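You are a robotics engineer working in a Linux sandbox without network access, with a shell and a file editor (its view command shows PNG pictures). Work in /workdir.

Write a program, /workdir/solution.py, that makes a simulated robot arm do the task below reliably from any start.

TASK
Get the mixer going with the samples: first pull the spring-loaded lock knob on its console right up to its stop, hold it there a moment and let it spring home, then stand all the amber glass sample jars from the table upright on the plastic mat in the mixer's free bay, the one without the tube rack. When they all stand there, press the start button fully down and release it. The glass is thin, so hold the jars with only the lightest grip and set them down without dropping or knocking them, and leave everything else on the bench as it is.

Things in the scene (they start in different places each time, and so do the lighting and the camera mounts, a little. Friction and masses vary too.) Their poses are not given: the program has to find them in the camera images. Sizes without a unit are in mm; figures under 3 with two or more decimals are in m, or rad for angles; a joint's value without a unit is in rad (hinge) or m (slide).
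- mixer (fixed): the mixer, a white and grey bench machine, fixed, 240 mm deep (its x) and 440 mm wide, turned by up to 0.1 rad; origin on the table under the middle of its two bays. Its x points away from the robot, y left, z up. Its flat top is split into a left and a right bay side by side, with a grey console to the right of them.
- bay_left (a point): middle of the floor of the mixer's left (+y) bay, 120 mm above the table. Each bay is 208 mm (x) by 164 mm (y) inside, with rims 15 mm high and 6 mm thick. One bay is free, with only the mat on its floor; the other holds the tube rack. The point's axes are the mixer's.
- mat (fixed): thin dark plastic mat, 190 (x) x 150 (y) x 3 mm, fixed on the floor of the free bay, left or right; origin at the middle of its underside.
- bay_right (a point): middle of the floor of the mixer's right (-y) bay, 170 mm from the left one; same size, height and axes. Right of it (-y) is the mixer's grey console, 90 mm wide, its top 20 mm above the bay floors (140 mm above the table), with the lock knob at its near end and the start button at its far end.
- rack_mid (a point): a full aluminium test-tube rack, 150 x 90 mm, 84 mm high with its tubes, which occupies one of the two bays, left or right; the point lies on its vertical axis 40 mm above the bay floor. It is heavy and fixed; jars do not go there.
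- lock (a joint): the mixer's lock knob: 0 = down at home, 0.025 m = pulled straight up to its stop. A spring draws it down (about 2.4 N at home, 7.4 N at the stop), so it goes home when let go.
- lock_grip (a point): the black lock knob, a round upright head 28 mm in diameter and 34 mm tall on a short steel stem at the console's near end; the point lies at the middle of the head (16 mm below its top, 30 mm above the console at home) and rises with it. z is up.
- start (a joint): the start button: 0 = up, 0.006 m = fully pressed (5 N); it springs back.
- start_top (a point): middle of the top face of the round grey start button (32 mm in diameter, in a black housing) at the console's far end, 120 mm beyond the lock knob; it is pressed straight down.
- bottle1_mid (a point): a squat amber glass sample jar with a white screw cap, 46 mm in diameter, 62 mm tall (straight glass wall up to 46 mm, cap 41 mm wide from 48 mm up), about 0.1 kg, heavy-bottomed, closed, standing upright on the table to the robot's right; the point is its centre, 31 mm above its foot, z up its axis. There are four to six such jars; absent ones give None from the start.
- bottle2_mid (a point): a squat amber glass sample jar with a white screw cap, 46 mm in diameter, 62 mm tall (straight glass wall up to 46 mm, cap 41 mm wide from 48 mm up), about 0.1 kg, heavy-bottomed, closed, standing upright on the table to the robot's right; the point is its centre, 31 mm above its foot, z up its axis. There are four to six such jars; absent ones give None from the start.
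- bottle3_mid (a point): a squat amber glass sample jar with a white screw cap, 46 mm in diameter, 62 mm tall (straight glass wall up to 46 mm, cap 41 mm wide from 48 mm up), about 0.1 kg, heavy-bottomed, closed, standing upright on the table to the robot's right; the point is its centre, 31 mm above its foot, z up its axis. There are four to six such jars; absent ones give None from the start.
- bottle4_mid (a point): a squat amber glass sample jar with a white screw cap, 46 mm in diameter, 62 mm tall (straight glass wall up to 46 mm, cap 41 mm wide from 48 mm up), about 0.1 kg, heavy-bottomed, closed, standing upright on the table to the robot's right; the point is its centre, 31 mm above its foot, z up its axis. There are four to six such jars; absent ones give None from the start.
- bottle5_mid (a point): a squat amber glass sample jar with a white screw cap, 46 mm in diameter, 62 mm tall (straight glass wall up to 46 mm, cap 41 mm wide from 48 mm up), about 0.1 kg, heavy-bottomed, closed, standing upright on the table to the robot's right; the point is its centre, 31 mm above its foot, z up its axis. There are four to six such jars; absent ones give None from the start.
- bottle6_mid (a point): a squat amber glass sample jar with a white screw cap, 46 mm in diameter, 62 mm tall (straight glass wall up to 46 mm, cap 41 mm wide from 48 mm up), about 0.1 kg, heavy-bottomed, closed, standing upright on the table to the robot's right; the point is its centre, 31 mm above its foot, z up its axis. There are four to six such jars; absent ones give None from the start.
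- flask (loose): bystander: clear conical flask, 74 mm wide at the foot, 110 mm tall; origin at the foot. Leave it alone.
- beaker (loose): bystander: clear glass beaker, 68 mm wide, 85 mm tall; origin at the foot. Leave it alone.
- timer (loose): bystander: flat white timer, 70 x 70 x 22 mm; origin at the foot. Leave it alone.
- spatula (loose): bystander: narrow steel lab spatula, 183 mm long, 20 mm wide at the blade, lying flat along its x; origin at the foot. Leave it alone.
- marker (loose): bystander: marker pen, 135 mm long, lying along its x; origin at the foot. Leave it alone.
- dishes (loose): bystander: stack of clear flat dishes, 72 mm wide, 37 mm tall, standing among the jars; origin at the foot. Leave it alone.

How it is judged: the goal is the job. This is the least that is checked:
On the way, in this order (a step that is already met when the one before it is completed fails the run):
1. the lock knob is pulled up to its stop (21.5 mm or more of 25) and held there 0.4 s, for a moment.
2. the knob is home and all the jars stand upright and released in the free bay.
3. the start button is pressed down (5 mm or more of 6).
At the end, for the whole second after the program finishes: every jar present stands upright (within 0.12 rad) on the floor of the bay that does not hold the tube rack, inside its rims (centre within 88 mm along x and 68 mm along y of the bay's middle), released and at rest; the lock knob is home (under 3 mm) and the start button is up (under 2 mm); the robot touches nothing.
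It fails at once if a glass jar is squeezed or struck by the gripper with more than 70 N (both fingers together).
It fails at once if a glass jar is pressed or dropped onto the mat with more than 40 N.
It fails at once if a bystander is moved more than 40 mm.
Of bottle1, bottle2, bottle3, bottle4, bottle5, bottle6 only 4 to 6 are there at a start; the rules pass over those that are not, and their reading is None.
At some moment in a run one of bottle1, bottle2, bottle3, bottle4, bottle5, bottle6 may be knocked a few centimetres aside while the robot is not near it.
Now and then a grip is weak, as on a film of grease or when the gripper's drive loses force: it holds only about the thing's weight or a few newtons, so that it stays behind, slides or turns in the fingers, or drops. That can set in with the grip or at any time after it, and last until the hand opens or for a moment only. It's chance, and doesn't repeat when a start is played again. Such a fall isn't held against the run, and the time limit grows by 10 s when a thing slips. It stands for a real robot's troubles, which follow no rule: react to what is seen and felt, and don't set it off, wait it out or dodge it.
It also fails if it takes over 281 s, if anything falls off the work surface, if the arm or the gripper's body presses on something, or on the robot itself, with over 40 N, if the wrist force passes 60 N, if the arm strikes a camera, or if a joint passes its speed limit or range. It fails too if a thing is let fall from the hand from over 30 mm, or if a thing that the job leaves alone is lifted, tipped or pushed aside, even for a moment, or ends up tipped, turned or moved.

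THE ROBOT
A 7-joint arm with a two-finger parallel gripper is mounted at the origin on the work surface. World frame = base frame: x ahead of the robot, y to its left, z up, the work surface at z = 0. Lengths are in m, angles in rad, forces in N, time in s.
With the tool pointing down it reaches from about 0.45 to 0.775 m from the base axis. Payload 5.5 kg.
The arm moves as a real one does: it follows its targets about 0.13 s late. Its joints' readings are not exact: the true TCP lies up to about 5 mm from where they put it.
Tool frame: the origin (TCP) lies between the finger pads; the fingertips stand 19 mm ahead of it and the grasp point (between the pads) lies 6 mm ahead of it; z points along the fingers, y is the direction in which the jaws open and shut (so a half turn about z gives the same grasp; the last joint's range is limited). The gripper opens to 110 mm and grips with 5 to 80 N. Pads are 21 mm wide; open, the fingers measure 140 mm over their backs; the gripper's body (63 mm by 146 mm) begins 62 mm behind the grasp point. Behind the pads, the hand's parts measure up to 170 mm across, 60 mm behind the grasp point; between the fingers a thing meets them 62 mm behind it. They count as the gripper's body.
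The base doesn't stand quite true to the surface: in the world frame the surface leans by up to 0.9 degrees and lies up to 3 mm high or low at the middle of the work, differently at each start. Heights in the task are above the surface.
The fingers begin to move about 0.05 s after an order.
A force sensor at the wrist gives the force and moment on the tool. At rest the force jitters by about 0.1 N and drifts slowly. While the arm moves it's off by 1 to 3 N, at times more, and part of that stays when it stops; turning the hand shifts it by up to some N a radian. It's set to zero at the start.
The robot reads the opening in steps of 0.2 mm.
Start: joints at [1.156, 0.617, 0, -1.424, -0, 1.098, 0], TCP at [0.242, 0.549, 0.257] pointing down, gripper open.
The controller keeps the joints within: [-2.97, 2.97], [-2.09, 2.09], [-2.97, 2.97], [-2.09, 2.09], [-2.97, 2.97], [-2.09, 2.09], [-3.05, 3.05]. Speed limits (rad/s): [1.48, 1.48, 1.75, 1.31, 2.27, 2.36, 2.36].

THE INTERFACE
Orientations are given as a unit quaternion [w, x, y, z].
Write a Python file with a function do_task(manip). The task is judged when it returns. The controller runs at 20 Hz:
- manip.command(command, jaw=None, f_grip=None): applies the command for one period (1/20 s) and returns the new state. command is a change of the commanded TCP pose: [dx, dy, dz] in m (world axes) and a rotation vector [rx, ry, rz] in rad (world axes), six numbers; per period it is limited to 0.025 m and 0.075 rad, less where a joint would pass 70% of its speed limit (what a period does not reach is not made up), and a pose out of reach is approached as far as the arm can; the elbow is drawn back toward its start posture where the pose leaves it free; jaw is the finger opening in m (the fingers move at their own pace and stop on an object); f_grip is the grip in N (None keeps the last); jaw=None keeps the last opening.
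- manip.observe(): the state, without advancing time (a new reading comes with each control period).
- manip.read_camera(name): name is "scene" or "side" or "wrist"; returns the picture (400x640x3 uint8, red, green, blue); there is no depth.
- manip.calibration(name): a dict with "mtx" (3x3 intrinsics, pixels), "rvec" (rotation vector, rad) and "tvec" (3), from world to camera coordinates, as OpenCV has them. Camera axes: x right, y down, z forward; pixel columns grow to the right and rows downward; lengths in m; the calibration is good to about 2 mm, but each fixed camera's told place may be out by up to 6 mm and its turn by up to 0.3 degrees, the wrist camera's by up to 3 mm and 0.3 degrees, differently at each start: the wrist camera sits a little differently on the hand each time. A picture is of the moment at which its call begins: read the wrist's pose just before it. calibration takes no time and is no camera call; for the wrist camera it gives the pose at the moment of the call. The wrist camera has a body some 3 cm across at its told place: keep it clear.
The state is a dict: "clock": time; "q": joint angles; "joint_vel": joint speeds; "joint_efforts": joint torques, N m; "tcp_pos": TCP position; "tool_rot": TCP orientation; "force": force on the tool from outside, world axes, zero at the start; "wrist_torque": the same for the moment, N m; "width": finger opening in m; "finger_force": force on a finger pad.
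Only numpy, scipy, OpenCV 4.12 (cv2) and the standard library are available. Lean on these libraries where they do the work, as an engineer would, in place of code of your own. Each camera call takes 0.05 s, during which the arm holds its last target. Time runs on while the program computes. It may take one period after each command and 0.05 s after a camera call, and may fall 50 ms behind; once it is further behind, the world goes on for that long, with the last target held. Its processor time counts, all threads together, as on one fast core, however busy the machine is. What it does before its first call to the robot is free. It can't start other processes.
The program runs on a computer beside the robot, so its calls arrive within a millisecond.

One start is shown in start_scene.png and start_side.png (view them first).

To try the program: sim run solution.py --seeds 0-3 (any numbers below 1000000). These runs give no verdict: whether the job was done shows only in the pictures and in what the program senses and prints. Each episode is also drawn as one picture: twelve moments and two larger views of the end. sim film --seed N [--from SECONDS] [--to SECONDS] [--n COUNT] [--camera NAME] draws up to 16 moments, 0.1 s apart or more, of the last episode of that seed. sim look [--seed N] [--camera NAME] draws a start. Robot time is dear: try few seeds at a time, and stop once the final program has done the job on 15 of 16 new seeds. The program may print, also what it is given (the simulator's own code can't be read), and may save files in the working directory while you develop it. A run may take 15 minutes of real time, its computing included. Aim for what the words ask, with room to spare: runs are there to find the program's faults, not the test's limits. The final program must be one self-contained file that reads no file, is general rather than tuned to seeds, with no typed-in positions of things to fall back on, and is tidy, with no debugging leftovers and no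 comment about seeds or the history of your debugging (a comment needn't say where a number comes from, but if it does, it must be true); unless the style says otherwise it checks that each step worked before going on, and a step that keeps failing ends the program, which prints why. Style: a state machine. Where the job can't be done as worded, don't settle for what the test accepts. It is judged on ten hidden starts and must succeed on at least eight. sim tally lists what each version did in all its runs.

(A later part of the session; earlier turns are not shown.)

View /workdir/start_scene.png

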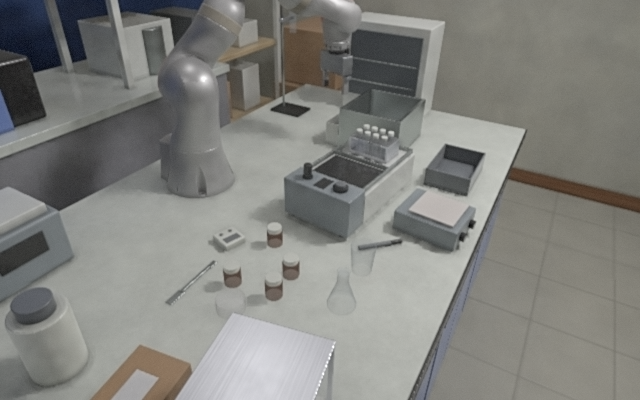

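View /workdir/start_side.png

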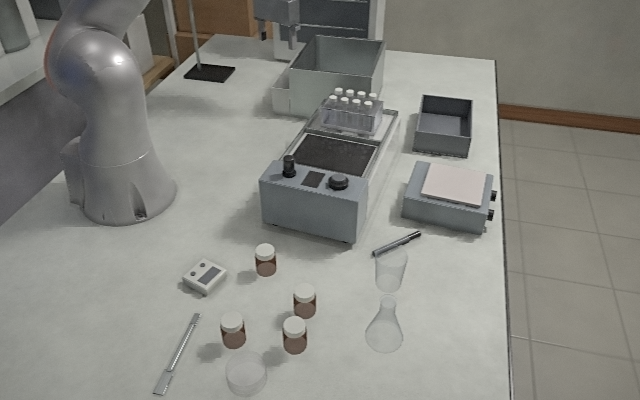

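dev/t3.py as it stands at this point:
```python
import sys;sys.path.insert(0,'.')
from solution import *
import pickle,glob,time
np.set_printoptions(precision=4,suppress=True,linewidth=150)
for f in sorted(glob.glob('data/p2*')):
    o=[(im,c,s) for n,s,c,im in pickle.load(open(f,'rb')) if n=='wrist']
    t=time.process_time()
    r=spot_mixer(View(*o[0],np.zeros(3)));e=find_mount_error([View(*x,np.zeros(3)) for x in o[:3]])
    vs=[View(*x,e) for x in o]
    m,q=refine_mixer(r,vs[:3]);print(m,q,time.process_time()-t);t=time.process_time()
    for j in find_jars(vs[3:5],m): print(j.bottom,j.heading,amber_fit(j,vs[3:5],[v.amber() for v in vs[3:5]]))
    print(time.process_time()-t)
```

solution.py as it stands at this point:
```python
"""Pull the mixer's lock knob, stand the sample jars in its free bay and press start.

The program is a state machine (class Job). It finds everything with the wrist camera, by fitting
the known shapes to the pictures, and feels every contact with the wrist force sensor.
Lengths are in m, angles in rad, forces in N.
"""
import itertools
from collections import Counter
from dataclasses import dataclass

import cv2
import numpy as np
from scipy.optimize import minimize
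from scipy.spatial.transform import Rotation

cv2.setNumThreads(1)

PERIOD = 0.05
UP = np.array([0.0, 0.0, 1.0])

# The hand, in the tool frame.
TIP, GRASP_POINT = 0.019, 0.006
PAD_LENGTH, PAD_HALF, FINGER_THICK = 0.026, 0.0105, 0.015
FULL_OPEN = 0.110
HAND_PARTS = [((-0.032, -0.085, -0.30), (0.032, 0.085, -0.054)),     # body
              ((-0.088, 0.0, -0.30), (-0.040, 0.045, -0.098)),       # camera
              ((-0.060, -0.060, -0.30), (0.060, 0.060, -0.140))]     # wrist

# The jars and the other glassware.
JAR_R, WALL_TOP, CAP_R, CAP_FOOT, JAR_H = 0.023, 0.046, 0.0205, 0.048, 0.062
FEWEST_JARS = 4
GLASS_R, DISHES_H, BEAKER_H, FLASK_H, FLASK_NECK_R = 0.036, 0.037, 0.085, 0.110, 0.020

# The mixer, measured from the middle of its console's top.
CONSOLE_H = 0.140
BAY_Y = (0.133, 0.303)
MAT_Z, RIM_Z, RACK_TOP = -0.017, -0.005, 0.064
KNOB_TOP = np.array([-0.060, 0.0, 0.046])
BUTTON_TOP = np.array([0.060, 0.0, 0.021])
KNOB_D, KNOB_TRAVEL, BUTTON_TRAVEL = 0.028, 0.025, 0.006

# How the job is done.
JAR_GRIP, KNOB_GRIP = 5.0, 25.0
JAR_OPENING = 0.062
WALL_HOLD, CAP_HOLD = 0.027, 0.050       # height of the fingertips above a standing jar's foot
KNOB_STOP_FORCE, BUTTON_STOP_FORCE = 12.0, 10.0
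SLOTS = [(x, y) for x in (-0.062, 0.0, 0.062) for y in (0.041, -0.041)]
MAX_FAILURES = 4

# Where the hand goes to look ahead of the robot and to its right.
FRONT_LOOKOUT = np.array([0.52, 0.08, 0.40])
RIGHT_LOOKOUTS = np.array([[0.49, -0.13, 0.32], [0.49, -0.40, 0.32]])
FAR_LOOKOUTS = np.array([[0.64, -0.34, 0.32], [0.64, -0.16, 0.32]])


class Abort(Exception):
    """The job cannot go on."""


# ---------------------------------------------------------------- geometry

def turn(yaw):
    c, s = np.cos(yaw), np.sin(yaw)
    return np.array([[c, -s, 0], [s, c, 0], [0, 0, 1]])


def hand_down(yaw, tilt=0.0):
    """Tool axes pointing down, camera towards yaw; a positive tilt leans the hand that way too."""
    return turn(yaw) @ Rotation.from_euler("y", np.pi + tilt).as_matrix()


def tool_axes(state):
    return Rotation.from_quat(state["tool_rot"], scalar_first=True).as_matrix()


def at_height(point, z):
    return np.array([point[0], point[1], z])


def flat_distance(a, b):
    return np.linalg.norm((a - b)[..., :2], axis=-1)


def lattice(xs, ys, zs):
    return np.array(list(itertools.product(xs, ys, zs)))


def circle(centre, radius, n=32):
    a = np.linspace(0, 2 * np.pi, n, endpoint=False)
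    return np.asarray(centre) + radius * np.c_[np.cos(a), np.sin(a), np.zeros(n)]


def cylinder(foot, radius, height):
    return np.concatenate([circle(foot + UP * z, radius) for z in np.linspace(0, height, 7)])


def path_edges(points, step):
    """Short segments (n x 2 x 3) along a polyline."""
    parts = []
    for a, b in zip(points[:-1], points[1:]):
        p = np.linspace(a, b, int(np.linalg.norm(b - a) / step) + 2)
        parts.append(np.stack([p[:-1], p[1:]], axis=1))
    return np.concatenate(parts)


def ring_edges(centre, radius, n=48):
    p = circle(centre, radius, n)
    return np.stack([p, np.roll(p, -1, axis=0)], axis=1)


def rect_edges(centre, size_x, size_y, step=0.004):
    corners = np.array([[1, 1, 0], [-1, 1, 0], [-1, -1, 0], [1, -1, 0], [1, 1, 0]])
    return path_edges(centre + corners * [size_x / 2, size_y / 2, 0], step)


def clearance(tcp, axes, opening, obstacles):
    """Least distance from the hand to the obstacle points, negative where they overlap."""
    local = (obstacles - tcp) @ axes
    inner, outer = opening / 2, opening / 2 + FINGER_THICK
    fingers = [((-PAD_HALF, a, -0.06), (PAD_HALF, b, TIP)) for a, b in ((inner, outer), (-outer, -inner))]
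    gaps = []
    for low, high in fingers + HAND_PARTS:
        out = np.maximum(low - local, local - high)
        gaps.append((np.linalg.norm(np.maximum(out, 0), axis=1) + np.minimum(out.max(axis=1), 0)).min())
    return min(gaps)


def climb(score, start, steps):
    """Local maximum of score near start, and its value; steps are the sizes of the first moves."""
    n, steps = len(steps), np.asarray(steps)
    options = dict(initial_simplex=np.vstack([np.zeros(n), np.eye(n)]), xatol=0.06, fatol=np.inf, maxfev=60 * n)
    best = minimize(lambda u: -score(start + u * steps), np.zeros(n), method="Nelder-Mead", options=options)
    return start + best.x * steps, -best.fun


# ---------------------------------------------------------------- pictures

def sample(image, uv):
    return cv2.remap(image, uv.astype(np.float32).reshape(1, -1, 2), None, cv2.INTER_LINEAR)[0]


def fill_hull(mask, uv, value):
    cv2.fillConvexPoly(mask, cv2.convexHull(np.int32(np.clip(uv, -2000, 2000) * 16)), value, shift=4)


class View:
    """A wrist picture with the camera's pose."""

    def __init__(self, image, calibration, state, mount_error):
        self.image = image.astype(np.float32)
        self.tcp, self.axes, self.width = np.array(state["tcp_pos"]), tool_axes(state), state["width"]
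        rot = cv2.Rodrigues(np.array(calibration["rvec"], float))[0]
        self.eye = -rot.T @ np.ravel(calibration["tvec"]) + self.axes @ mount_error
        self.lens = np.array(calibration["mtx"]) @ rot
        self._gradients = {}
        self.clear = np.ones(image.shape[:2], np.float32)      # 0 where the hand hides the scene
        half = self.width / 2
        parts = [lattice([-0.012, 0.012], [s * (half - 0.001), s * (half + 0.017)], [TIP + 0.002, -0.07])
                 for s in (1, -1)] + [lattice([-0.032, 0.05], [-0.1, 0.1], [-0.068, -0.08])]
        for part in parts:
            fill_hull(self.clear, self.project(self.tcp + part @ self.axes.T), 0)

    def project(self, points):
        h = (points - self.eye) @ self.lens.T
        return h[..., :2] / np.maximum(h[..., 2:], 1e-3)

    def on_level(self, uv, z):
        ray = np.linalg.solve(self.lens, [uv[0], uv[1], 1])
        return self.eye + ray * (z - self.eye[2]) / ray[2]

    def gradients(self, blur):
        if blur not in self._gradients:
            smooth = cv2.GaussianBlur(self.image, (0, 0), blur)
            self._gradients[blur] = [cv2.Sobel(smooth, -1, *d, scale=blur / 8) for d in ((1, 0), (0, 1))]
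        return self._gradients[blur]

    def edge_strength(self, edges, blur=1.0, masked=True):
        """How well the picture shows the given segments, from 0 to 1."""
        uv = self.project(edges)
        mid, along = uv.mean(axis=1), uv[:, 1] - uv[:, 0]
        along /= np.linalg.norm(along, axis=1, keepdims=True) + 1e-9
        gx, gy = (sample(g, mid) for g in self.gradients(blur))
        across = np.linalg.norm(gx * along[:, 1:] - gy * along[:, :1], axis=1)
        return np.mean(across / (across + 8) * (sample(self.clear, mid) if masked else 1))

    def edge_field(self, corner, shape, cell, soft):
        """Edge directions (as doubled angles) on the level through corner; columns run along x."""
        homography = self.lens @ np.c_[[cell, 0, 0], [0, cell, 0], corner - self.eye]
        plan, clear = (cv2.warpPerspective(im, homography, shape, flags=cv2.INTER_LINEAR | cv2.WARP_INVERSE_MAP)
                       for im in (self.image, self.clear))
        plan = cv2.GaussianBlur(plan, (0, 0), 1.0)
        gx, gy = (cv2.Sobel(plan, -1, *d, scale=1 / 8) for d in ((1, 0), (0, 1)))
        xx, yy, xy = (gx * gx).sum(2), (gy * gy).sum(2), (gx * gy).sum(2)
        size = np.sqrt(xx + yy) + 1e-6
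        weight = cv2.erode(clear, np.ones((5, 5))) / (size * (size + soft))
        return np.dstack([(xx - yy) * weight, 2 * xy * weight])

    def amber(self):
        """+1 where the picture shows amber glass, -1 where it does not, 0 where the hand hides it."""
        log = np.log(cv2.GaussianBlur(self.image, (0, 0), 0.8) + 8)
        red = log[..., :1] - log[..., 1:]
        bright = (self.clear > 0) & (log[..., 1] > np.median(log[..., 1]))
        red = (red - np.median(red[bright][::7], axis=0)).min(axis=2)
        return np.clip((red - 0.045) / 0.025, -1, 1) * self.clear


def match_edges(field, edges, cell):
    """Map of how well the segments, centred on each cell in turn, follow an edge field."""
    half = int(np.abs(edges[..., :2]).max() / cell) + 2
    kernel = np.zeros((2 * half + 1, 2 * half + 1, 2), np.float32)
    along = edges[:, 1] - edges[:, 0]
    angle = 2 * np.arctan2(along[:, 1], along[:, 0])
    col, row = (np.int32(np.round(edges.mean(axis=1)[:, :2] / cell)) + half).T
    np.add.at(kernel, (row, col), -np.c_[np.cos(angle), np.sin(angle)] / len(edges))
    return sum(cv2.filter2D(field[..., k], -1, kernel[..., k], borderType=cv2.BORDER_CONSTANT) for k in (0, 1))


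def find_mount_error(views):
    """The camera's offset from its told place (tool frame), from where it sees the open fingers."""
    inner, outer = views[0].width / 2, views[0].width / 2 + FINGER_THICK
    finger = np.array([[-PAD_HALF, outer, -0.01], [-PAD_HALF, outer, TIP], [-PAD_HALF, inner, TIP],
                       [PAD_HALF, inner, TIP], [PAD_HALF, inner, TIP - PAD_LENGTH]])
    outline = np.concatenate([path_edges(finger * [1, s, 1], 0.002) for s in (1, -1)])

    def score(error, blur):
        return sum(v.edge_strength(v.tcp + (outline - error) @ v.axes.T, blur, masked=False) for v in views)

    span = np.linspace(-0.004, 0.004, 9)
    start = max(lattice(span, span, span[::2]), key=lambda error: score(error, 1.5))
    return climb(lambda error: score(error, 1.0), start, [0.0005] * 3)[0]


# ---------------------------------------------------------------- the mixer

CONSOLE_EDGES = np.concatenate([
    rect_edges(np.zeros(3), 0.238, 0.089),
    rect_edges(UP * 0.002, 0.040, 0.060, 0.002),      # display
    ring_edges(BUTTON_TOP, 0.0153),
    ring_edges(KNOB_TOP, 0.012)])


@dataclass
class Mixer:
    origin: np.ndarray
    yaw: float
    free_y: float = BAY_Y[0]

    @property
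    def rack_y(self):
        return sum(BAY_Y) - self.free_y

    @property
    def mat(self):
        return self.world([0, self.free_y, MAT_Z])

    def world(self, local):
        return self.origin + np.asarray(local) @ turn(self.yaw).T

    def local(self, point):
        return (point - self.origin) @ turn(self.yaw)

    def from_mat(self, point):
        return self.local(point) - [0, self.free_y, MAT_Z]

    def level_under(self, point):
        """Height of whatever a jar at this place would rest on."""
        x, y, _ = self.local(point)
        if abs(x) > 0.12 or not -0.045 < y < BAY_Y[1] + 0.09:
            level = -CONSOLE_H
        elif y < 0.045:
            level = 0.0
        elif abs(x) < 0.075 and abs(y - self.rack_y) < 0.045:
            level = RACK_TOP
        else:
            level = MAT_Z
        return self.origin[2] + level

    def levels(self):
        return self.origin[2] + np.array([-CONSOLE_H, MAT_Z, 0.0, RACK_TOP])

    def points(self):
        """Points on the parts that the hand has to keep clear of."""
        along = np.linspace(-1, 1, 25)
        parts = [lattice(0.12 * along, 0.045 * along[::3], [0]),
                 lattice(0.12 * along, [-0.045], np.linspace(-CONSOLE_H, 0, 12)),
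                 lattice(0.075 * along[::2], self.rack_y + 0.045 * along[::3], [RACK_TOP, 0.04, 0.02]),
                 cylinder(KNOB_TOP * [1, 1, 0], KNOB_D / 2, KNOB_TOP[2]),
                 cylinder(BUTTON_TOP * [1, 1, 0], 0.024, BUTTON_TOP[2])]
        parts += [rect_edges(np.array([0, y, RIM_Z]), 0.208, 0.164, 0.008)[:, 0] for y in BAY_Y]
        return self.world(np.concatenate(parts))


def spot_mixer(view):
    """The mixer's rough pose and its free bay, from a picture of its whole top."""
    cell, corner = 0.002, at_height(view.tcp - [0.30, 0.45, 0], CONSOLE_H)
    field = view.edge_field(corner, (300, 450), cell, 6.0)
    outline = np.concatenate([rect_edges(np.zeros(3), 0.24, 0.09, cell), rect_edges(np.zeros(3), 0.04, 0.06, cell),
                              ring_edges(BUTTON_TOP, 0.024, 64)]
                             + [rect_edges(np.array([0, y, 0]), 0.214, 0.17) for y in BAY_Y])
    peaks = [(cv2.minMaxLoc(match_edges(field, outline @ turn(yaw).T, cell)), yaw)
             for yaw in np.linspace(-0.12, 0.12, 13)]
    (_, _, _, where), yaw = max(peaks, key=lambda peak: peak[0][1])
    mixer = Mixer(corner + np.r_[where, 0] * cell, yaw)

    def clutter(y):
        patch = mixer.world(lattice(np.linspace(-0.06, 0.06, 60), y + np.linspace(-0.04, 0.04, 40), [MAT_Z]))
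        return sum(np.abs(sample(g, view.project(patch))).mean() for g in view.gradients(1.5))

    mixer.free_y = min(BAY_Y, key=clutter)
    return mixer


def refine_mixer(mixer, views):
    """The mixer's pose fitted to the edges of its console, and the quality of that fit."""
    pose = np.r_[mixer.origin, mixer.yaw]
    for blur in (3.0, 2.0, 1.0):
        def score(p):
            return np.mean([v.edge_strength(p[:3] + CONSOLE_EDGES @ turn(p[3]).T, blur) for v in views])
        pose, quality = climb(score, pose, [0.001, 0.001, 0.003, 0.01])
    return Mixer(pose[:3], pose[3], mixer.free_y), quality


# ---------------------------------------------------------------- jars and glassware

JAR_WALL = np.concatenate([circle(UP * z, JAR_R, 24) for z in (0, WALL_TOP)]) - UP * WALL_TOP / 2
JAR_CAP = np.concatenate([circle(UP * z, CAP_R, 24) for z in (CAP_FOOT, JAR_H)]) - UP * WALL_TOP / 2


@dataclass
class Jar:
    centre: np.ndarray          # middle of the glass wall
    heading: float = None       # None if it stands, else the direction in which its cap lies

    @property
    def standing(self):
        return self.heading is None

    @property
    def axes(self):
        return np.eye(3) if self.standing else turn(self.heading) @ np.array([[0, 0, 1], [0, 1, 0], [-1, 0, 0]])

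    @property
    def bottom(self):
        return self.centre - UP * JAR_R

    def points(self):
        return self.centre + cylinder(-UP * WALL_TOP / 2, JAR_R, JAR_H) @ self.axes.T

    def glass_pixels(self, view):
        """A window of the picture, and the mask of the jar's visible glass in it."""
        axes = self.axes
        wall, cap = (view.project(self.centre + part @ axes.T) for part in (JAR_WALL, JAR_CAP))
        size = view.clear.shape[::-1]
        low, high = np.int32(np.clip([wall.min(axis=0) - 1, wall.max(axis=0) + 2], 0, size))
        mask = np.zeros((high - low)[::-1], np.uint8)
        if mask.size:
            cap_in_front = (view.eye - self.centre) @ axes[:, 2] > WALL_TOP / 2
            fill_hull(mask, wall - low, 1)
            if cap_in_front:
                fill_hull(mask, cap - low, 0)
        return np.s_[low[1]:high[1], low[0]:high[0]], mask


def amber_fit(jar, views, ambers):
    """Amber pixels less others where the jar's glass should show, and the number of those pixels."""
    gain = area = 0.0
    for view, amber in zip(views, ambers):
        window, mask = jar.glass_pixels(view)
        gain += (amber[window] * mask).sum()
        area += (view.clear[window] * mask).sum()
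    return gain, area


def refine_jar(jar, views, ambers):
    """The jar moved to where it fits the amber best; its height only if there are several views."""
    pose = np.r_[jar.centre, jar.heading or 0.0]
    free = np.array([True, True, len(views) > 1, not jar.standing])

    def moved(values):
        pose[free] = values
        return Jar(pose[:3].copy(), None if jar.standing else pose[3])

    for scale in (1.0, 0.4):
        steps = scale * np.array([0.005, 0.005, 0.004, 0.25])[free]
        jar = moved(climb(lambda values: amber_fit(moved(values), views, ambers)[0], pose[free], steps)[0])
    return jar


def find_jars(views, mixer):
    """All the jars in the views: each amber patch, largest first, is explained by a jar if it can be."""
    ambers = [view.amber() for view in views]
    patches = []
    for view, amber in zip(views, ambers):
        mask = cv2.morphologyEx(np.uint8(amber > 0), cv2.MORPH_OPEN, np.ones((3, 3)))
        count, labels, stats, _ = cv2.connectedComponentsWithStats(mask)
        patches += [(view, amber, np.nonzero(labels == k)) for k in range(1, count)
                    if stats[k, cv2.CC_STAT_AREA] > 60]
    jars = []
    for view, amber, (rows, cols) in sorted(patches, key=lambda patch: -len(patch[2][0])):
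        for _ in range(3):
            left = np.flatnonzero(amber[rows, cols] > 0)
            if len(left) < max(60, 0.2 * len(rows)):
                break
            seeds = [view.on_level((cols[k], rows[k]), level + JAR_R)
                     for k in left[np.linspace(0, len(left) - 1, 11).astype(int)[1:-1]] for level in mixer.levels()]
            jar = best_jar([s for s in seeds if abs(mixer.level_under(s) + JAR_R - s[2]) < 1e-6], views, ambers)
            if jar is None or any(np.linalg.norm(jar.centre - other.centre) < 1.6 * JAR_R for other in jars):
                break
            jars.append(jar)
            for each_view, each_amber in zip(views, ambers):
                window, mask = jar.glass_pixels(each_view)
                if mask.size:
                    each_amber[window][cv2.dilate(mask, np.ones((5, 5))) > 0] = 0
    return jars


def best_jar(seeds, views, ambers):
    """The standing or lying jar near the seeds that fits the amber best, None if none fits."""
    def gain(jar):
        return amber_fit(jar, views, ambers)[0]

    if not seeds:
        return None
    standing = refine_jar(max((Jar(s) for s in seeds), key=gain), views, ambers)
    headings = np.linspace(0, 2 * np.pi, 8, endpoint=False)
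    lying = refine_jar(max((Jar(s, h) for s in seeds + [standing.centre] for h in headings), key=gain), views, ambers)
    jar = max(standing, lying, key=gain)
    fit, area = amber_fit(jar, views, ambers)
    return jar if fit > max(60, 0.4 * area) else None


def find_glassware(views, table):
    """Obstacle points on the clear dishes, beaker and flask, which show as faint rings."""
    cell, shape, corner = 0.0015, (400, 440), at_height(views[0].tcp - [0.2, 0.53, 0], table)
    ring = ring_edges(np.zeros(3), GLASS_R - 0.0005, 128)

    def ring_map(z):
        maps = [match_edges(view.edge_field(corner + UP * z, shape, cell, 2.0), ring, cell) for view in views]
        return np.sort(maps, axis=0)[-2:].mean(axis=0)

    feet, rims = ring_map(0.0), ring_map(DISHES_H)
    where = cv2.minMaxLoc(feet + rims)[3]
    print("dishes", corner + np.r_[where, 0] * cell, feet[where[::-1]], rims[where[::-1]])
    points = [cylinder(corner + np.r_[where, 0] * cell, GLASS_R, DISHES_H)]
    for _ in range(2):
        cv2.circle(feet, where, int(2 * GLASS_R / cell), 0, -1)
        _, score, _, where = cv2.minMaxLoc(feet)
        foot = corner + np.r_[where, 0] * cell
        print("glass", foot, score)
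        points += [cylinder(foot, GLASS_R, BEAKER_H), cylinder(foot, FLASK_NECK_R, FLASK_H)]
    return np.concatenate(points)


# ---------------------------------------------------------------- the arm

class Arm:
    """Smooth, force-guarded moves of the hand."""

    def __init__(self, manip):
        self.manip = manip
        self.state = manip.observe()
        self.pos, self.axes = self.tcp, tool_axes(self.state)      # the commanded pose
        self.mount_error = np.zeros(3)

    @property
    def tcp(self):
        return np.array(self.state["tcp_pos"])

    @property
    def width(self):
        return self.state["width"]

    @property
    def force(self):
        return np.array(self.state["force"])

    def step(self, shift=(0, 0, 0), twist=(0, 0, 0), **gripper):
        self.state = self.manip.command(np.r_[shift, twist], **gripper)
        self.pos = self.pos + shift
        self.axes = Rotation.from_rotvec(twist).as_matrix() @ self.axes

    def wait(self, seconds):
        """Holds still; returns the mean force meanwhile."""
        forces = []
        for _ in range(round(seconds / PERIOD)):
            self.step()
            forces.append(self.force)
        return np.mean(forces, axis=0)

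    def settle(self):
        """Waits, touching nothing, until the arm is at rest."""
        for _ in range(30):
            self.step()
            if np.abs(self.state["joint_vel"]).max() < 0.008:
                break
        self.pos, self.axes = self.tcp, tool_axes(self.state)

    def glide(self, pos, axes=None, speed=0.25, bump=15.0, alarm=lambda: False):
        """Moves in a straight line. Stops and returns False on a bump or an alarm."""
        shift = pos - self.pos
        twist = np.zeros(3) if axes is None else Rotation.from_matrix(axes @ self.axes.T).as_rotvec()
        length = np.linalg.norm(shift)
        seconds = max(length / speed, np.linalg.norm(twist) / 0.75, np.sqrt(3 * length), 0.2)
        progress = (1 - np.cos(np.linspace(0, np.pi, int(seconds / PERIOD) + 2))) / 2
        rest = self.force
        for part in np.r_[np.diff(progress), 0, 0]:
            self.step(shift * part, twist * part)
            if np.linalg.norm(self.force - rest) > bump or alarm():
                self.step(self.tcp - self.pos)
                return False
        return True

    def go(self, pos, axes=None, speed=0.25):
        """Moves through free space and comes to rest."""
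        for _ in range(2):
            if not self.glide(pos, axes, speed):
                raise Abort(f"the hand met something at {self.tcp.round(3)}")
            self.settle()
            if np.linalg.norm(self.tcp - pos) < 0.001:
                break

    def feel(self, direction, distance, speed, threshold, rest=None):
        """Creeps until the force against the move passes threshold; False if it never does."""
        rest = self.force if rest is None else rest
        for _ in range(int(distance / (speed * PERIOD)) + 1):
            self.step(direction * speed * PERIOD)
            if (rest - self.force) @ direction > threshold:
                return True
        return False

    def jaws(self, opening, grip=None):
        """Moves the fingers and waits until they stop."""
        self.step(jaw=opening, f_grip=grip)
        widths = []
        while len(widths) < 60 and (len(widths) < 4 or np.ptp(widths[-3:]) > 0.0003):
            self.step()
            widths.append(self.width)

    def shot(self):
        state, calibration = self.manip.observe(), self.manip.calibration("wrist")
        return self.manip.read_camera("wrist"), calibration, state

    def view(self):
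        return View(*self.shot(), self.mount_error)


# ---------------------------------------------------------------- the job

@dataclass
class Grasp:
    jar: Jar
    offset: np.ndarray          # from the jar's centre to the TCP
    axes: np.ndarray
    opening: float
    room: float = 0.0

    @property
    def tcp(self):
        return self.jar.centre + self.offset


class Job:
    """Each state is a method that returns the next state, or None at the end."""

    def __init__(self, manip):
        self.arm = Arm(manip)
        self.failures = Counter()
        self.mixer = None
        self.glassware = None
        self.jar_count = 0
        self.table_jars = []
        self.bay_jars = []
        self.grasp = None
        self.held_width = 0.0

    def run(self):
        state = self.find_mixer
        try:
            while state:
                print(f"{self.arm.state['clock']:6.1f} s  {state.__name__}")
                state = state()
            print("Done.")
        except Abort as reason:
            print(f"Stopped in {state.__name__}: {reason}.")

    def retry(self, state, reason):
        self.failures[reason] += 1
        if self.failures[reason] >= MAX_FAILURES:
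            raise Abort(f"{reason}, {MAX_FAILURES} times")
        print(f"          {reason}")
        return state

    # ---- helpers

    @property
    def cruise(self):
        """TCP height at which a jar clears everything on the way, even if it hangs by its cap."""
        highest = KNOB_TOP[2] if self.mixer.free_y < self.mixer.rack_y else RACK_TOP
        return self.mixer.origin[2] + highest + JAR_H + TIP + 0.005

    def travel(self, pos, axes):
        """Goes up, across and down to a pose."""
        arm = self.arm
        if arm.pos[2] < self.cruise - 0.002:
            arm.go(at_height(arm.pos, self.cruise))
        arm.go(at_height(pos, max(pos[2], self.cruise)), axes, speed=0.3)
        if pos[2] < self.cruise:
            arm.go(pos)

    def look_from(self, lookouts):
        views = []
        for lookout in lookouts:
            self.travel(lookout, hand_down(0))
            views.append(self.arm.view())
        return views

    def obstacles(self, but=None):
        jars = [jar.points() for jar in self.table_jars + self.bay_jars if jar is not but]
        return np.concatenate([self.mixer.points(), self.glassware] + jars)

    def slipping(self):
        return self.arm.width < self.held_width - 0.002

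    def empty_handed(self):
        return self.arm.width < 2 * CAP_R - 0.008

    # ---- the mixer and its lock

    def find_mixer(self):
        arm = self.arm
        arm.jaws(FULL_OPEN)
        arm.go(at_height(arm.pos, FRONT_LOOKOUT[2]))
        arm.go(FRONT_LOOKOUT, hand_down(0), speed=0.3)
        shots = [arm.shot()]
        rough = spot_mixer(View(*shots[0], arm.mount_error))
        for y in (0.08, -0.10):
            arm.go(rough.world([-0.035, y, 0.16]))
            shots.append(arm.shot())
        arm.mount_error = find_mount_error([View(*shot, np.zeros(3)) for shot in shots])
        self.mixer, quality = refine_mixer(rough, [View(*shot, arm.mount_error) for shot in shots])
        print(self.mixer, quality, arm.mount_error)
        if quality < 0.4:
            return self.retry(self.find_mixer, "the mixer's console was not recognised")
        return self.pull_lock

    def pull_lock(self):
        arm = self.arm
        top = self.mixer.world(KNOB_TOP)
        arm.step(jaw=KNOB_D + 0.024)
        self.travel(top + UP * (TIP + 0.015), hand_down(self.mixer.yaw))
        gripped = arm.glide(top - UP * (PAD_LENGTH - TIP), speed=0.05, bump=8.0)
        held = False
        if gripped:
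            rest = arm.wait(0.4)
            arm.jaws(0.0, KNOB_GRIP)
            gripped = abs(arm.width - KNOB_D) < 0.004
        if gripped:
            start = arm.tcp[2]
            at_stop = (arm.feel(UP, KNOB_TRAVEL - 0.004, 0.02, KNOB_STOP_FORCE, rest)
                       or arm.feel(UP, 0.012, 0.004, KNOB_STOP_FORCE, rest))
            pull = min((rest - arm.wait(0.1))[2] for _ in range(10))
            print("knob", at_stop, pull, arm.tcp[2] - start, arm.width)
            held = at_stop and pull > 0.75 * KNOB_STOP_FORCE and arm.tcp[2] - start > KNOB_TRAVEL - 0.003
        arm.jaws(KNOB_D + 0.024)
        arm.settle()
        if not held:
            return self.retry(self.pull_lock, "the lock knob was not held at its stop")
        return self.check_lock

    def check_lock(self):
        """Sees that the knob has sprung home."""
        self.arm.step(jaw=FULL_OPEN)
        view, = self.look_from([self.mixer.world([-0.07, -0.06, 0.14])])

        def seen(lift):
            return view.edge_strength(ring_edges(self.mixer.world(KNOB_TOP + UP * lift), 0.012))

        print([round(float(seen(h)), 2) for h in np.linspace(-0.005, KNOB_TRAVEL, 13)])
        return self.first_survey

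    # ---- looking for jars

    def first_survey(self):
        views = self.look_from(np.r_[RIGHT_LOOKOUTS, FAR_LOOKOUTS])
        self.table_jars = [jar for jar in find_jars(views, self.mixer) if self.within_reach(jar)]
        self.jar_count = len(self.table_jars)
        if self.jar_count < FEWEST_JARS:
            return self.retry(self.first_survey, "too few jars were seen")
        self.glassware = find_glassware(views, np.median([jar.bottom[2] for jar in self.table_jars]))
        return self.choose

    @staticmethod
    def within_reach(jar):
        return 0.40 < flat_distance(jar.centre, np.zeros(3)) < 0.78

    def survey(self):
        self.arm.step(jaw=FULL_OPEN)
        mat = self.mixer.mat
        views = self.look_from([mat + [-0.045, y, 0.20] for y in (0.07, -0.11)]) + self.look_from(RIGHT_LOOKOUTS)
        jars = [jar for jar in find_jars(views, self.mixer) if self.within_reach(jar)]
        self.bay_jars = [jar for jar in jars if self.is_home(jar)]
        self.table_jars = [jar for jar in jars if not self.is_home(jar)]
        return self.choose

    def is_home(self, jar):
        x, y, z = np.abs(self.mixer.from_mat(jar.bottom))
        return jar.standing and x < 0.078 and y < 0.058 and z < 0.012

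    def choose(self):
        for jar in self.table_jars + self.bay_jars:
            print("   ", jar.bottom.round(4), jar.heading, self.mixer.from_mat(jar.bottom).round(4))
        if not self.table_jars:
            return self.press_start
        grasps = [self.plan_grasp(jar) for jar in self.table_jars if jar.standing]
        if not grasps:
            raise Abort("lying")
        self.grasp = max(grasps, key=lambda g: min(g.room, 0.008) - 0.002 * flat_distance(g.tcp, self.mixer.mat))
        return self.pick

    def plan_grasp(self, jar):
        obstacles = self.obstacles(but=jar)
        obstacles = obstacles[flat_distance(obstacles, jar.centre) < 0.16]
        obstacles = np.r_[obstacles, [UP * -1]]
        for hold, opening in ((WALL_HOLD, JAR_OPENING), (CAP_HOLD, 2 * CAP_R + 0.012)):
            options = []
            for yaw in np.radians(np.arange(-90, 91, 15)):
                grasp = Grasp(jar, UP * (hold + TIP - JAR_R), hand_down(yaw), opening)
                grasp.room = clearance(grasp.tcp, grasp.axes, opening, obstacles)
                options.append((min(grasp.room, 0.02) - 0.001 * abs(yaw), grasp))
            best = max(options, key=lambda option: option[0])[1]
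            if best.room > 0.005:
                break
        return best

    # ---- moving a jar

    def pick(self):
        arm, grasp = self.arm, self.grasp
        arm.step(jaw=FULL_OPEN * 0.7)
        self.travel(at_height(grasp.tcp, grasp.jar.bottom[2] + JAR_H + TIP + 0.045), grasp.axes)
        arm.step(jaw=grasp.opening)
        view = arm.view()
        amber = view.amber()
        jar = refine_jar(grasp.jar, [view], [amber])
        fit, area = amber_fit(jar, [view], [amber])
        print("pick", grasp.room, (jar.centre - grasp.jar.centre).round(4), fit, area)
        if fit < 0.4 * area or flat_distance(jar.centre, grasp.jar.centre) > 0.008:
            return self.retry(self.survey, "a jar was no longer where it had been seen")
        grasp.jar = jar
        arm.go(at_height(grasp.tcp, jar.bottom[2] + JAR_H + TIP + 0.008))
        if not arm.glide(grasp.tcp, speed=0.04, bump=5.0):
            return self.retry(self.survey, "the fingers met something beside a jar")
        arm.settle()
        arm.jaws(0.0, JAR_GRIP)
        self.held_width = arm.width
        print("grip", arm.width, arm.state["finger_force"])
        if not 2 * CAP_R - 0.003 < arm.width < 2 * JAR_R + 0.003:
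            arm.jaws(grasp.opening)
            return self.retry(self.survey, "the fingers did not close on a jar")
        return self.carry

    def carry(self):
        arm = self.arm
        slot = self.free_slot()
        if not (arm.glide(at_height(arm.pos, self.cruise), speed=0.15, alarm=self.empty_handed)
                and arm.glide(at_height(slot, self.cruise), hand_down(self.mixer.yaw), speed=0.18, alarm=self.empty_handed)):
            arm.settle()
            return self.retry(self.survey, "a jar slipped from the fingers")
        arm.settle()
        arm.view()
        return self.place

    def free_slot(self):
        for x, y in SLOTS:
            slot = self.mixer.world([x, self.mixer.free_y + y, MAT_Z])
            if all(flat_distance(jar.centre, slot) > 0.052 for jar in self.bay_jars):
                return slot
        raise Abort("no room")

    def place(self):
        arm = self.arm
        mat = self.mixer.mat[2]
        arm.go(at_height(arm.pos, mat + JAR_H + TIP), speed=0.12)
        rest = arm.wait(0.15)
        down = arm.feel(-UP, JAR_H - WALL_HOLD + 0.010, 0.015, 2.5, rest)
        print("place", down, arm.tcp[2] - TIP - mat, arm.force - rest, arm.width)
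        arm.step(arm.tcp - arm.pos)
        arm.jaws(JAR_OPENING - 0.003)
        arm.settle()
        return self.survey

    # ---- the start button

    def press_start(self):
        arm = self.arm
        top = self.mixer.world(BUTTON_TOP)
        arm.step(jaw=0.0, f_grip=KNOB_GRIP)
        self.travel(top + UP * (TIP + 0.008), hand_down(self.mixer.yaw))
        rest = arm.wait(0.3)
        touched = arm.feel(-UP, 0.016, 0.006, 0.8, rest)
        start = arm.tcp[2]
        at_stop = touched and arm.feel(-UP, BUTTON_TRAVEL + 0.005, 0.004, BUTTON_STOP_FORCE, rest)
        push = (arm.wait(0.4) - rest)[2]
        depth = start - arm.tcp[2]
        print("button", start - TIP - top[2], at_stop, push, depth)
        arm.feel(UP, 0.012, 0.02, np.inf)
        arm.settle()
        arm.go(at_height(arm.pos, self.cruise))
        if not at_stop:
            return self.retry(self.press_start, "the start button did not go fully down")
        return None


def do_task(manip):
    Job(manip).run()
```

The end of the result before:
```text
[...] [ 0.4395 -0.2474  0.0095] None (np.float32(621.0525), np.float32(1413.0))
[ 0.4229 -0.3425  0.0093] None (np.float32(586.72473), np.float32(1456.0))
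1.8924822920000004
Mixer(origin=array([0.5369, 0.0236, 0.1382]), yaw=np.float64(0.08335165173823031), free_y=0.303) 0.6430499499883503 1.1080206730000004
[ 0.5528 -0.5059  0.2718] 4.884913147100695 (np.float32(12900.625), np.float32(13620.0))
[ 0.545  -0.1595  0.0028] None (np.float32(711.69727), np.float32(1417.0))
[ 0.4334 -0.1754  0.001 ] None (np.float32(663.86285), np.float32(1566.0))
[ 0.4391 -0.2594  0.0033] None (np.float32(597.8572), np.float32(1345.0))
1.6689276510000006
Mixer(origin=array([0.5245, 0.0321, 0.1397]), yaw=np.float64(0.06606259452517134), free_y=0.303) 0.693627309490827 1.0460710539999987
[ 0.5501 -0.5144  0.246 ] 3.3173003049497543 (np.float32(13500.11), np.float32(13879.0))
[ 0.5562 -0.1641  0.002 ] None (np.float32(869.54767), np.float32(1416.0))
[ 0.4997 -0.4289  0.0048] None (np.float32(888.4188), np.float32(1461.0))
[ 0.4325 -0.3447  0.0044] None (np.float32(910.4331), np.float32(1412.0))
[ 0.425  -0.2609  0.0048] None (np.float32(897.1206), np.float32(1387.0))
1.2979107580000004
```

```bash
cd /workdir; cat > dev/t4.py <<'E'
import sys;sys.path.insert(0,'.')
from solution import *
import pickle,glob,time
T=[]
for f in sorted(glob.glob('data/p2*'))[1:]:
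    o=[(im,c,s) for n,s,c,im in pickle.load(open(f,'rb')) if n=='wrist']
    r=spot_mixer(View(*o[0],np.zeros(3)));e=find_mount_error([View(*x,np.zeros(3)) for x in o[:3]])
    vs=[View(*x,e) for x in o]
    js=find_jars(vs[3:5],r);v=vs[3];S=4
    im=np.uint8(v.image[...,::-1]);a=cv2.cvtColor(np.uint8(v.amber()*127+128),cv2.COLOR_GRAY2BGR);row=[]
    for x in (im,a):
        x=cv2.resize(x,None,fx=S,fy=S,interpolation=cv2.INTER_NEAREST)
        for j in js:
            for part in (JAR_WALL,JAR_CAP): cv2.polylines(x,[cv2.convexHull(np.int32((v.project(j.centre+part@j.axes.T)+.5)*S))],True,(0,0,255))
        row.append(x[130*S:280*S,250*S:490*S])
    T.append(np.hstack(row))
cv2.imwrite('a.png',np.vstack(T))
E
python3 dev/t4.py
```

View /workdir/a.png

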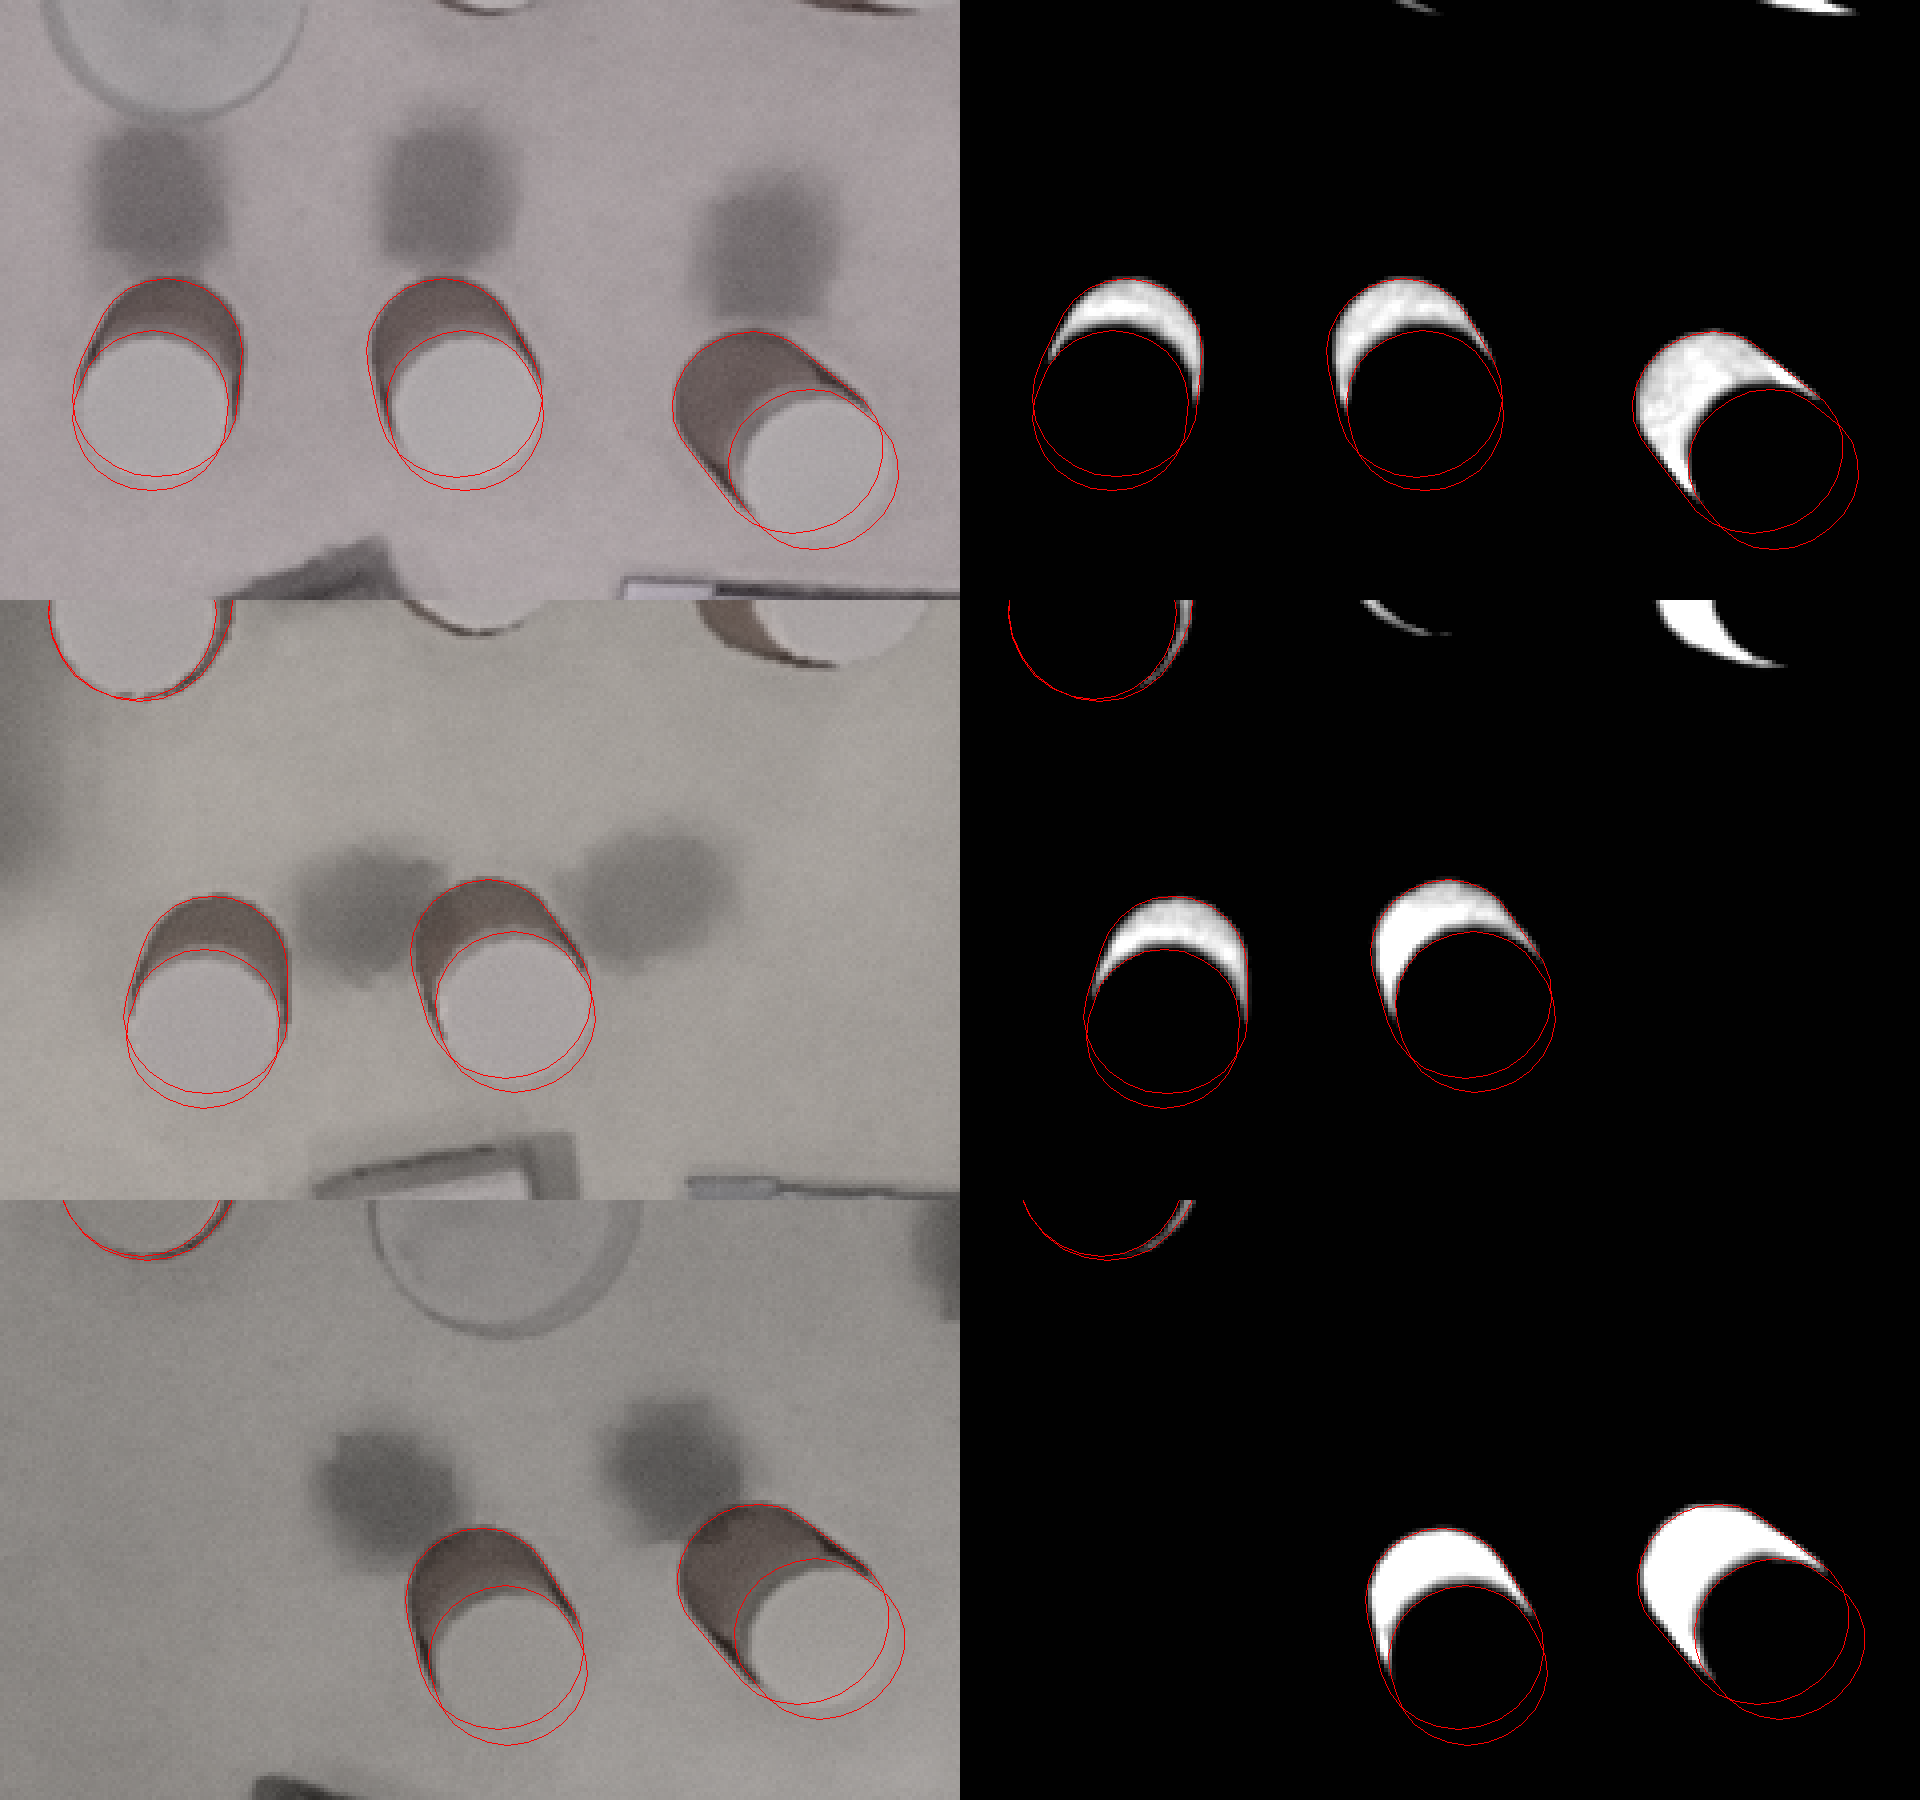

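```bash
cd /workdir; python3 - <<'E'
s=open('solution.py').read()
s=s.replace("return np.clip((red - 0.045) / 0.025, -1, 1) * self.clear","return np.clip((red - 0.03) / 0.018, -1, 1) * self.clear")
s=s.replace("if stats[k, cv2.CC_STAT_AREA] > 60]","if 60 < stats[k, cv2.CC_STAT_AREA] < 5000]")
s=s.replace("""            if jar is None or any(np.linalg.norm(jar.centre - other.centre) < 1.6 * JAR_R for other in jars):
""","""            if (jar is None or np.abs(mixer.levels() - jar.bottom[2]).min() > 0.018
                    or any(np.linalg.norm(jar.centre - other.centre) < 1.6 * JAR_R for other in jars)):
""")
s=s.replace("circle(UP * z, JAR_R, 24) for z in (0, WALL_TOP)","circle(UP * z, JAR_R - 0.0006, 24) for z in (0, WALL_TOP)")
open('solution.py','w').write(s)
E
python3 dev/t3.py; python3 - <<'E'
import pickle,glob,cv2,numpy as np
for f in sorted(glob.glob('/workdir/data/p2*')):
    im=pickle.load(open(f,'rb'))[4][3].astype(np.float32); log=np.log(cv2.GaussianBlur(im,(0,0),.8)+8); r=log[...,:1]-log[...,1:]; r-=np.median(r.reshape(-1,2),0)
    m=r.min(2)>.03; n,l,st,_=cv2.connectedComponentsWithStats(np.uint8(m))
    print([(int(st[k,4]),np.median(r[l==k],0).round(2).tolist()) for k in range(1,n) if st[k,4]>300])
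E
```

```text
Mixer(origin=array([0.5211, 0.0209, 0.1394]), yaw=np.float64(-0.034401754025159326), free_y=0.303) 0.6934204215890859 2.1462856180000003
[ 0.4906 -0.4455 -0.0016] None (np.float32(1232.55), np.float32(1402.0))
[ 0.554  -0.1624  0.0003] None (np.float32(845.45465), np.float32(1245.0))
[ 0.5534 -0.3534  0.0014] None (np.float32(622.43274), np.float32(931.0))
[ 0.4286 -0.2484  0.0012] None (np.float32(953.0255), np.float32(1237.0))
1.6668918920000002
Mixer(origin=array([0.5337, 0.0212, 0.1413]), yaw=np.float64(0.09664704669815757), free_y=0.133) 0.6680513151827002 1.7798292519999999
[ 0.5036 -0.4414  0.0071] None (np.float32(1191.0287), np.float32(1433.0))
[ 0.4397 -0.1639  0.0082] None (np.float32(1312.4991), np.float32(1554.0))
[ 0.4402 -0.2481  0.0105] None (np.float32(1087.3672), np.float32(1297.0))
[ 0.5652 -0.3627 -0.0081] None (np.float32(512.551), np.float32(872.0))
[ 0.4234 -0.3427  0.0091] None (np.float32(1113.8442), np.float32(1359.0))
[ 0.5649 -0.2521  0.0088] None (np.float32(727.05273), np.float32(972.0))
2.5346295260000007
Mixer(origin=array([0.5369, 0.0236, 0.1382]), yaw=np.float64(0.08335165173823031), free_y=0.303) 0.6430499499883503 1.6035438720000013
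[ 0.5449 -0.1596  0.0028] None (np.float32(1123.7377), np.float32(1329.0))
[ 0.4343 -0.1762  0.0042] None (np.float32(1222.0854), np.float32(1495.0))
[ 0.561  -0.2477  0.006 ] None (np.float32(787.65204), np.float32(972.0))
[ 0.4406 -0.2597  0.007 ] None (np.float32(1082.334), np.float32(1279.0))
[ 0.5526 -0.3374  0.0072] None (np.float32(741.8163), np.float32(976.0))
1.883516686
Mixer(origin=array([0.5245, 0.0321, 0.1397]), yaw=np.float64(0.06606259452517134), free_y=0.303) 0.693627309490827 1.7373654300000005
[ 0.5558 -0.1644  0.0022] None (np.float32(1135.6082), np.float32(1290.0))
[ 0.5001 -0.4283  0.0057] None (np.float32(1205.1891), np.float32(1371.0))
[ 0.4337 -0.3449  0.0063] None (np.float32(1209.8597), np.float32(1339.0))
[ 0.4258 -0.2611  0.0058] None (np.float32(1182.5923), np.float32(1328.0))
1.4870758119999987
[(14209, [0.17000000178813934, 0.3799999952316284]), (1010, [0.05999999865889549, 0.07000000029802322]), (334, [0.05999999865889549, 0.07999999821186066]), (665, [0.05999999865889549, 0.07999999821186066])]
[(14006, [0.15000000596046448, 0.33000001311302185]), (691, [0.07999999821186066, 0.10999999940395355]), (1023, [0.07999999821186066, 0.10000000149011612]), (760, [0.07000000029802322, 0.10000000149011612]), (539, [0.05999999865889549, 0.09000000357627869])]
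[(13931, [0.17000000178813934, 0.3400000035762787]), (736, [0.05999999865889549, 0.09000000357627869]), (1149, [0.07000000029802322, 0.09000000357627869]), (717, [0.07000000029802322, 0.09000000357627869]), (939, [0.07000000029802322, 0.07999999821186066])]
[(14120, [0.1899999976158142, 0.3700000047683716]), (1180, [0.09000000357627869, 0.12999999523162842]), (316, [0.05999999865889549, 0.07999999821186066]), (596, [0.07999999821186066, 0.10999999940395355]), (771, [0.07999999821186066, 0.10999999940395355])]
```

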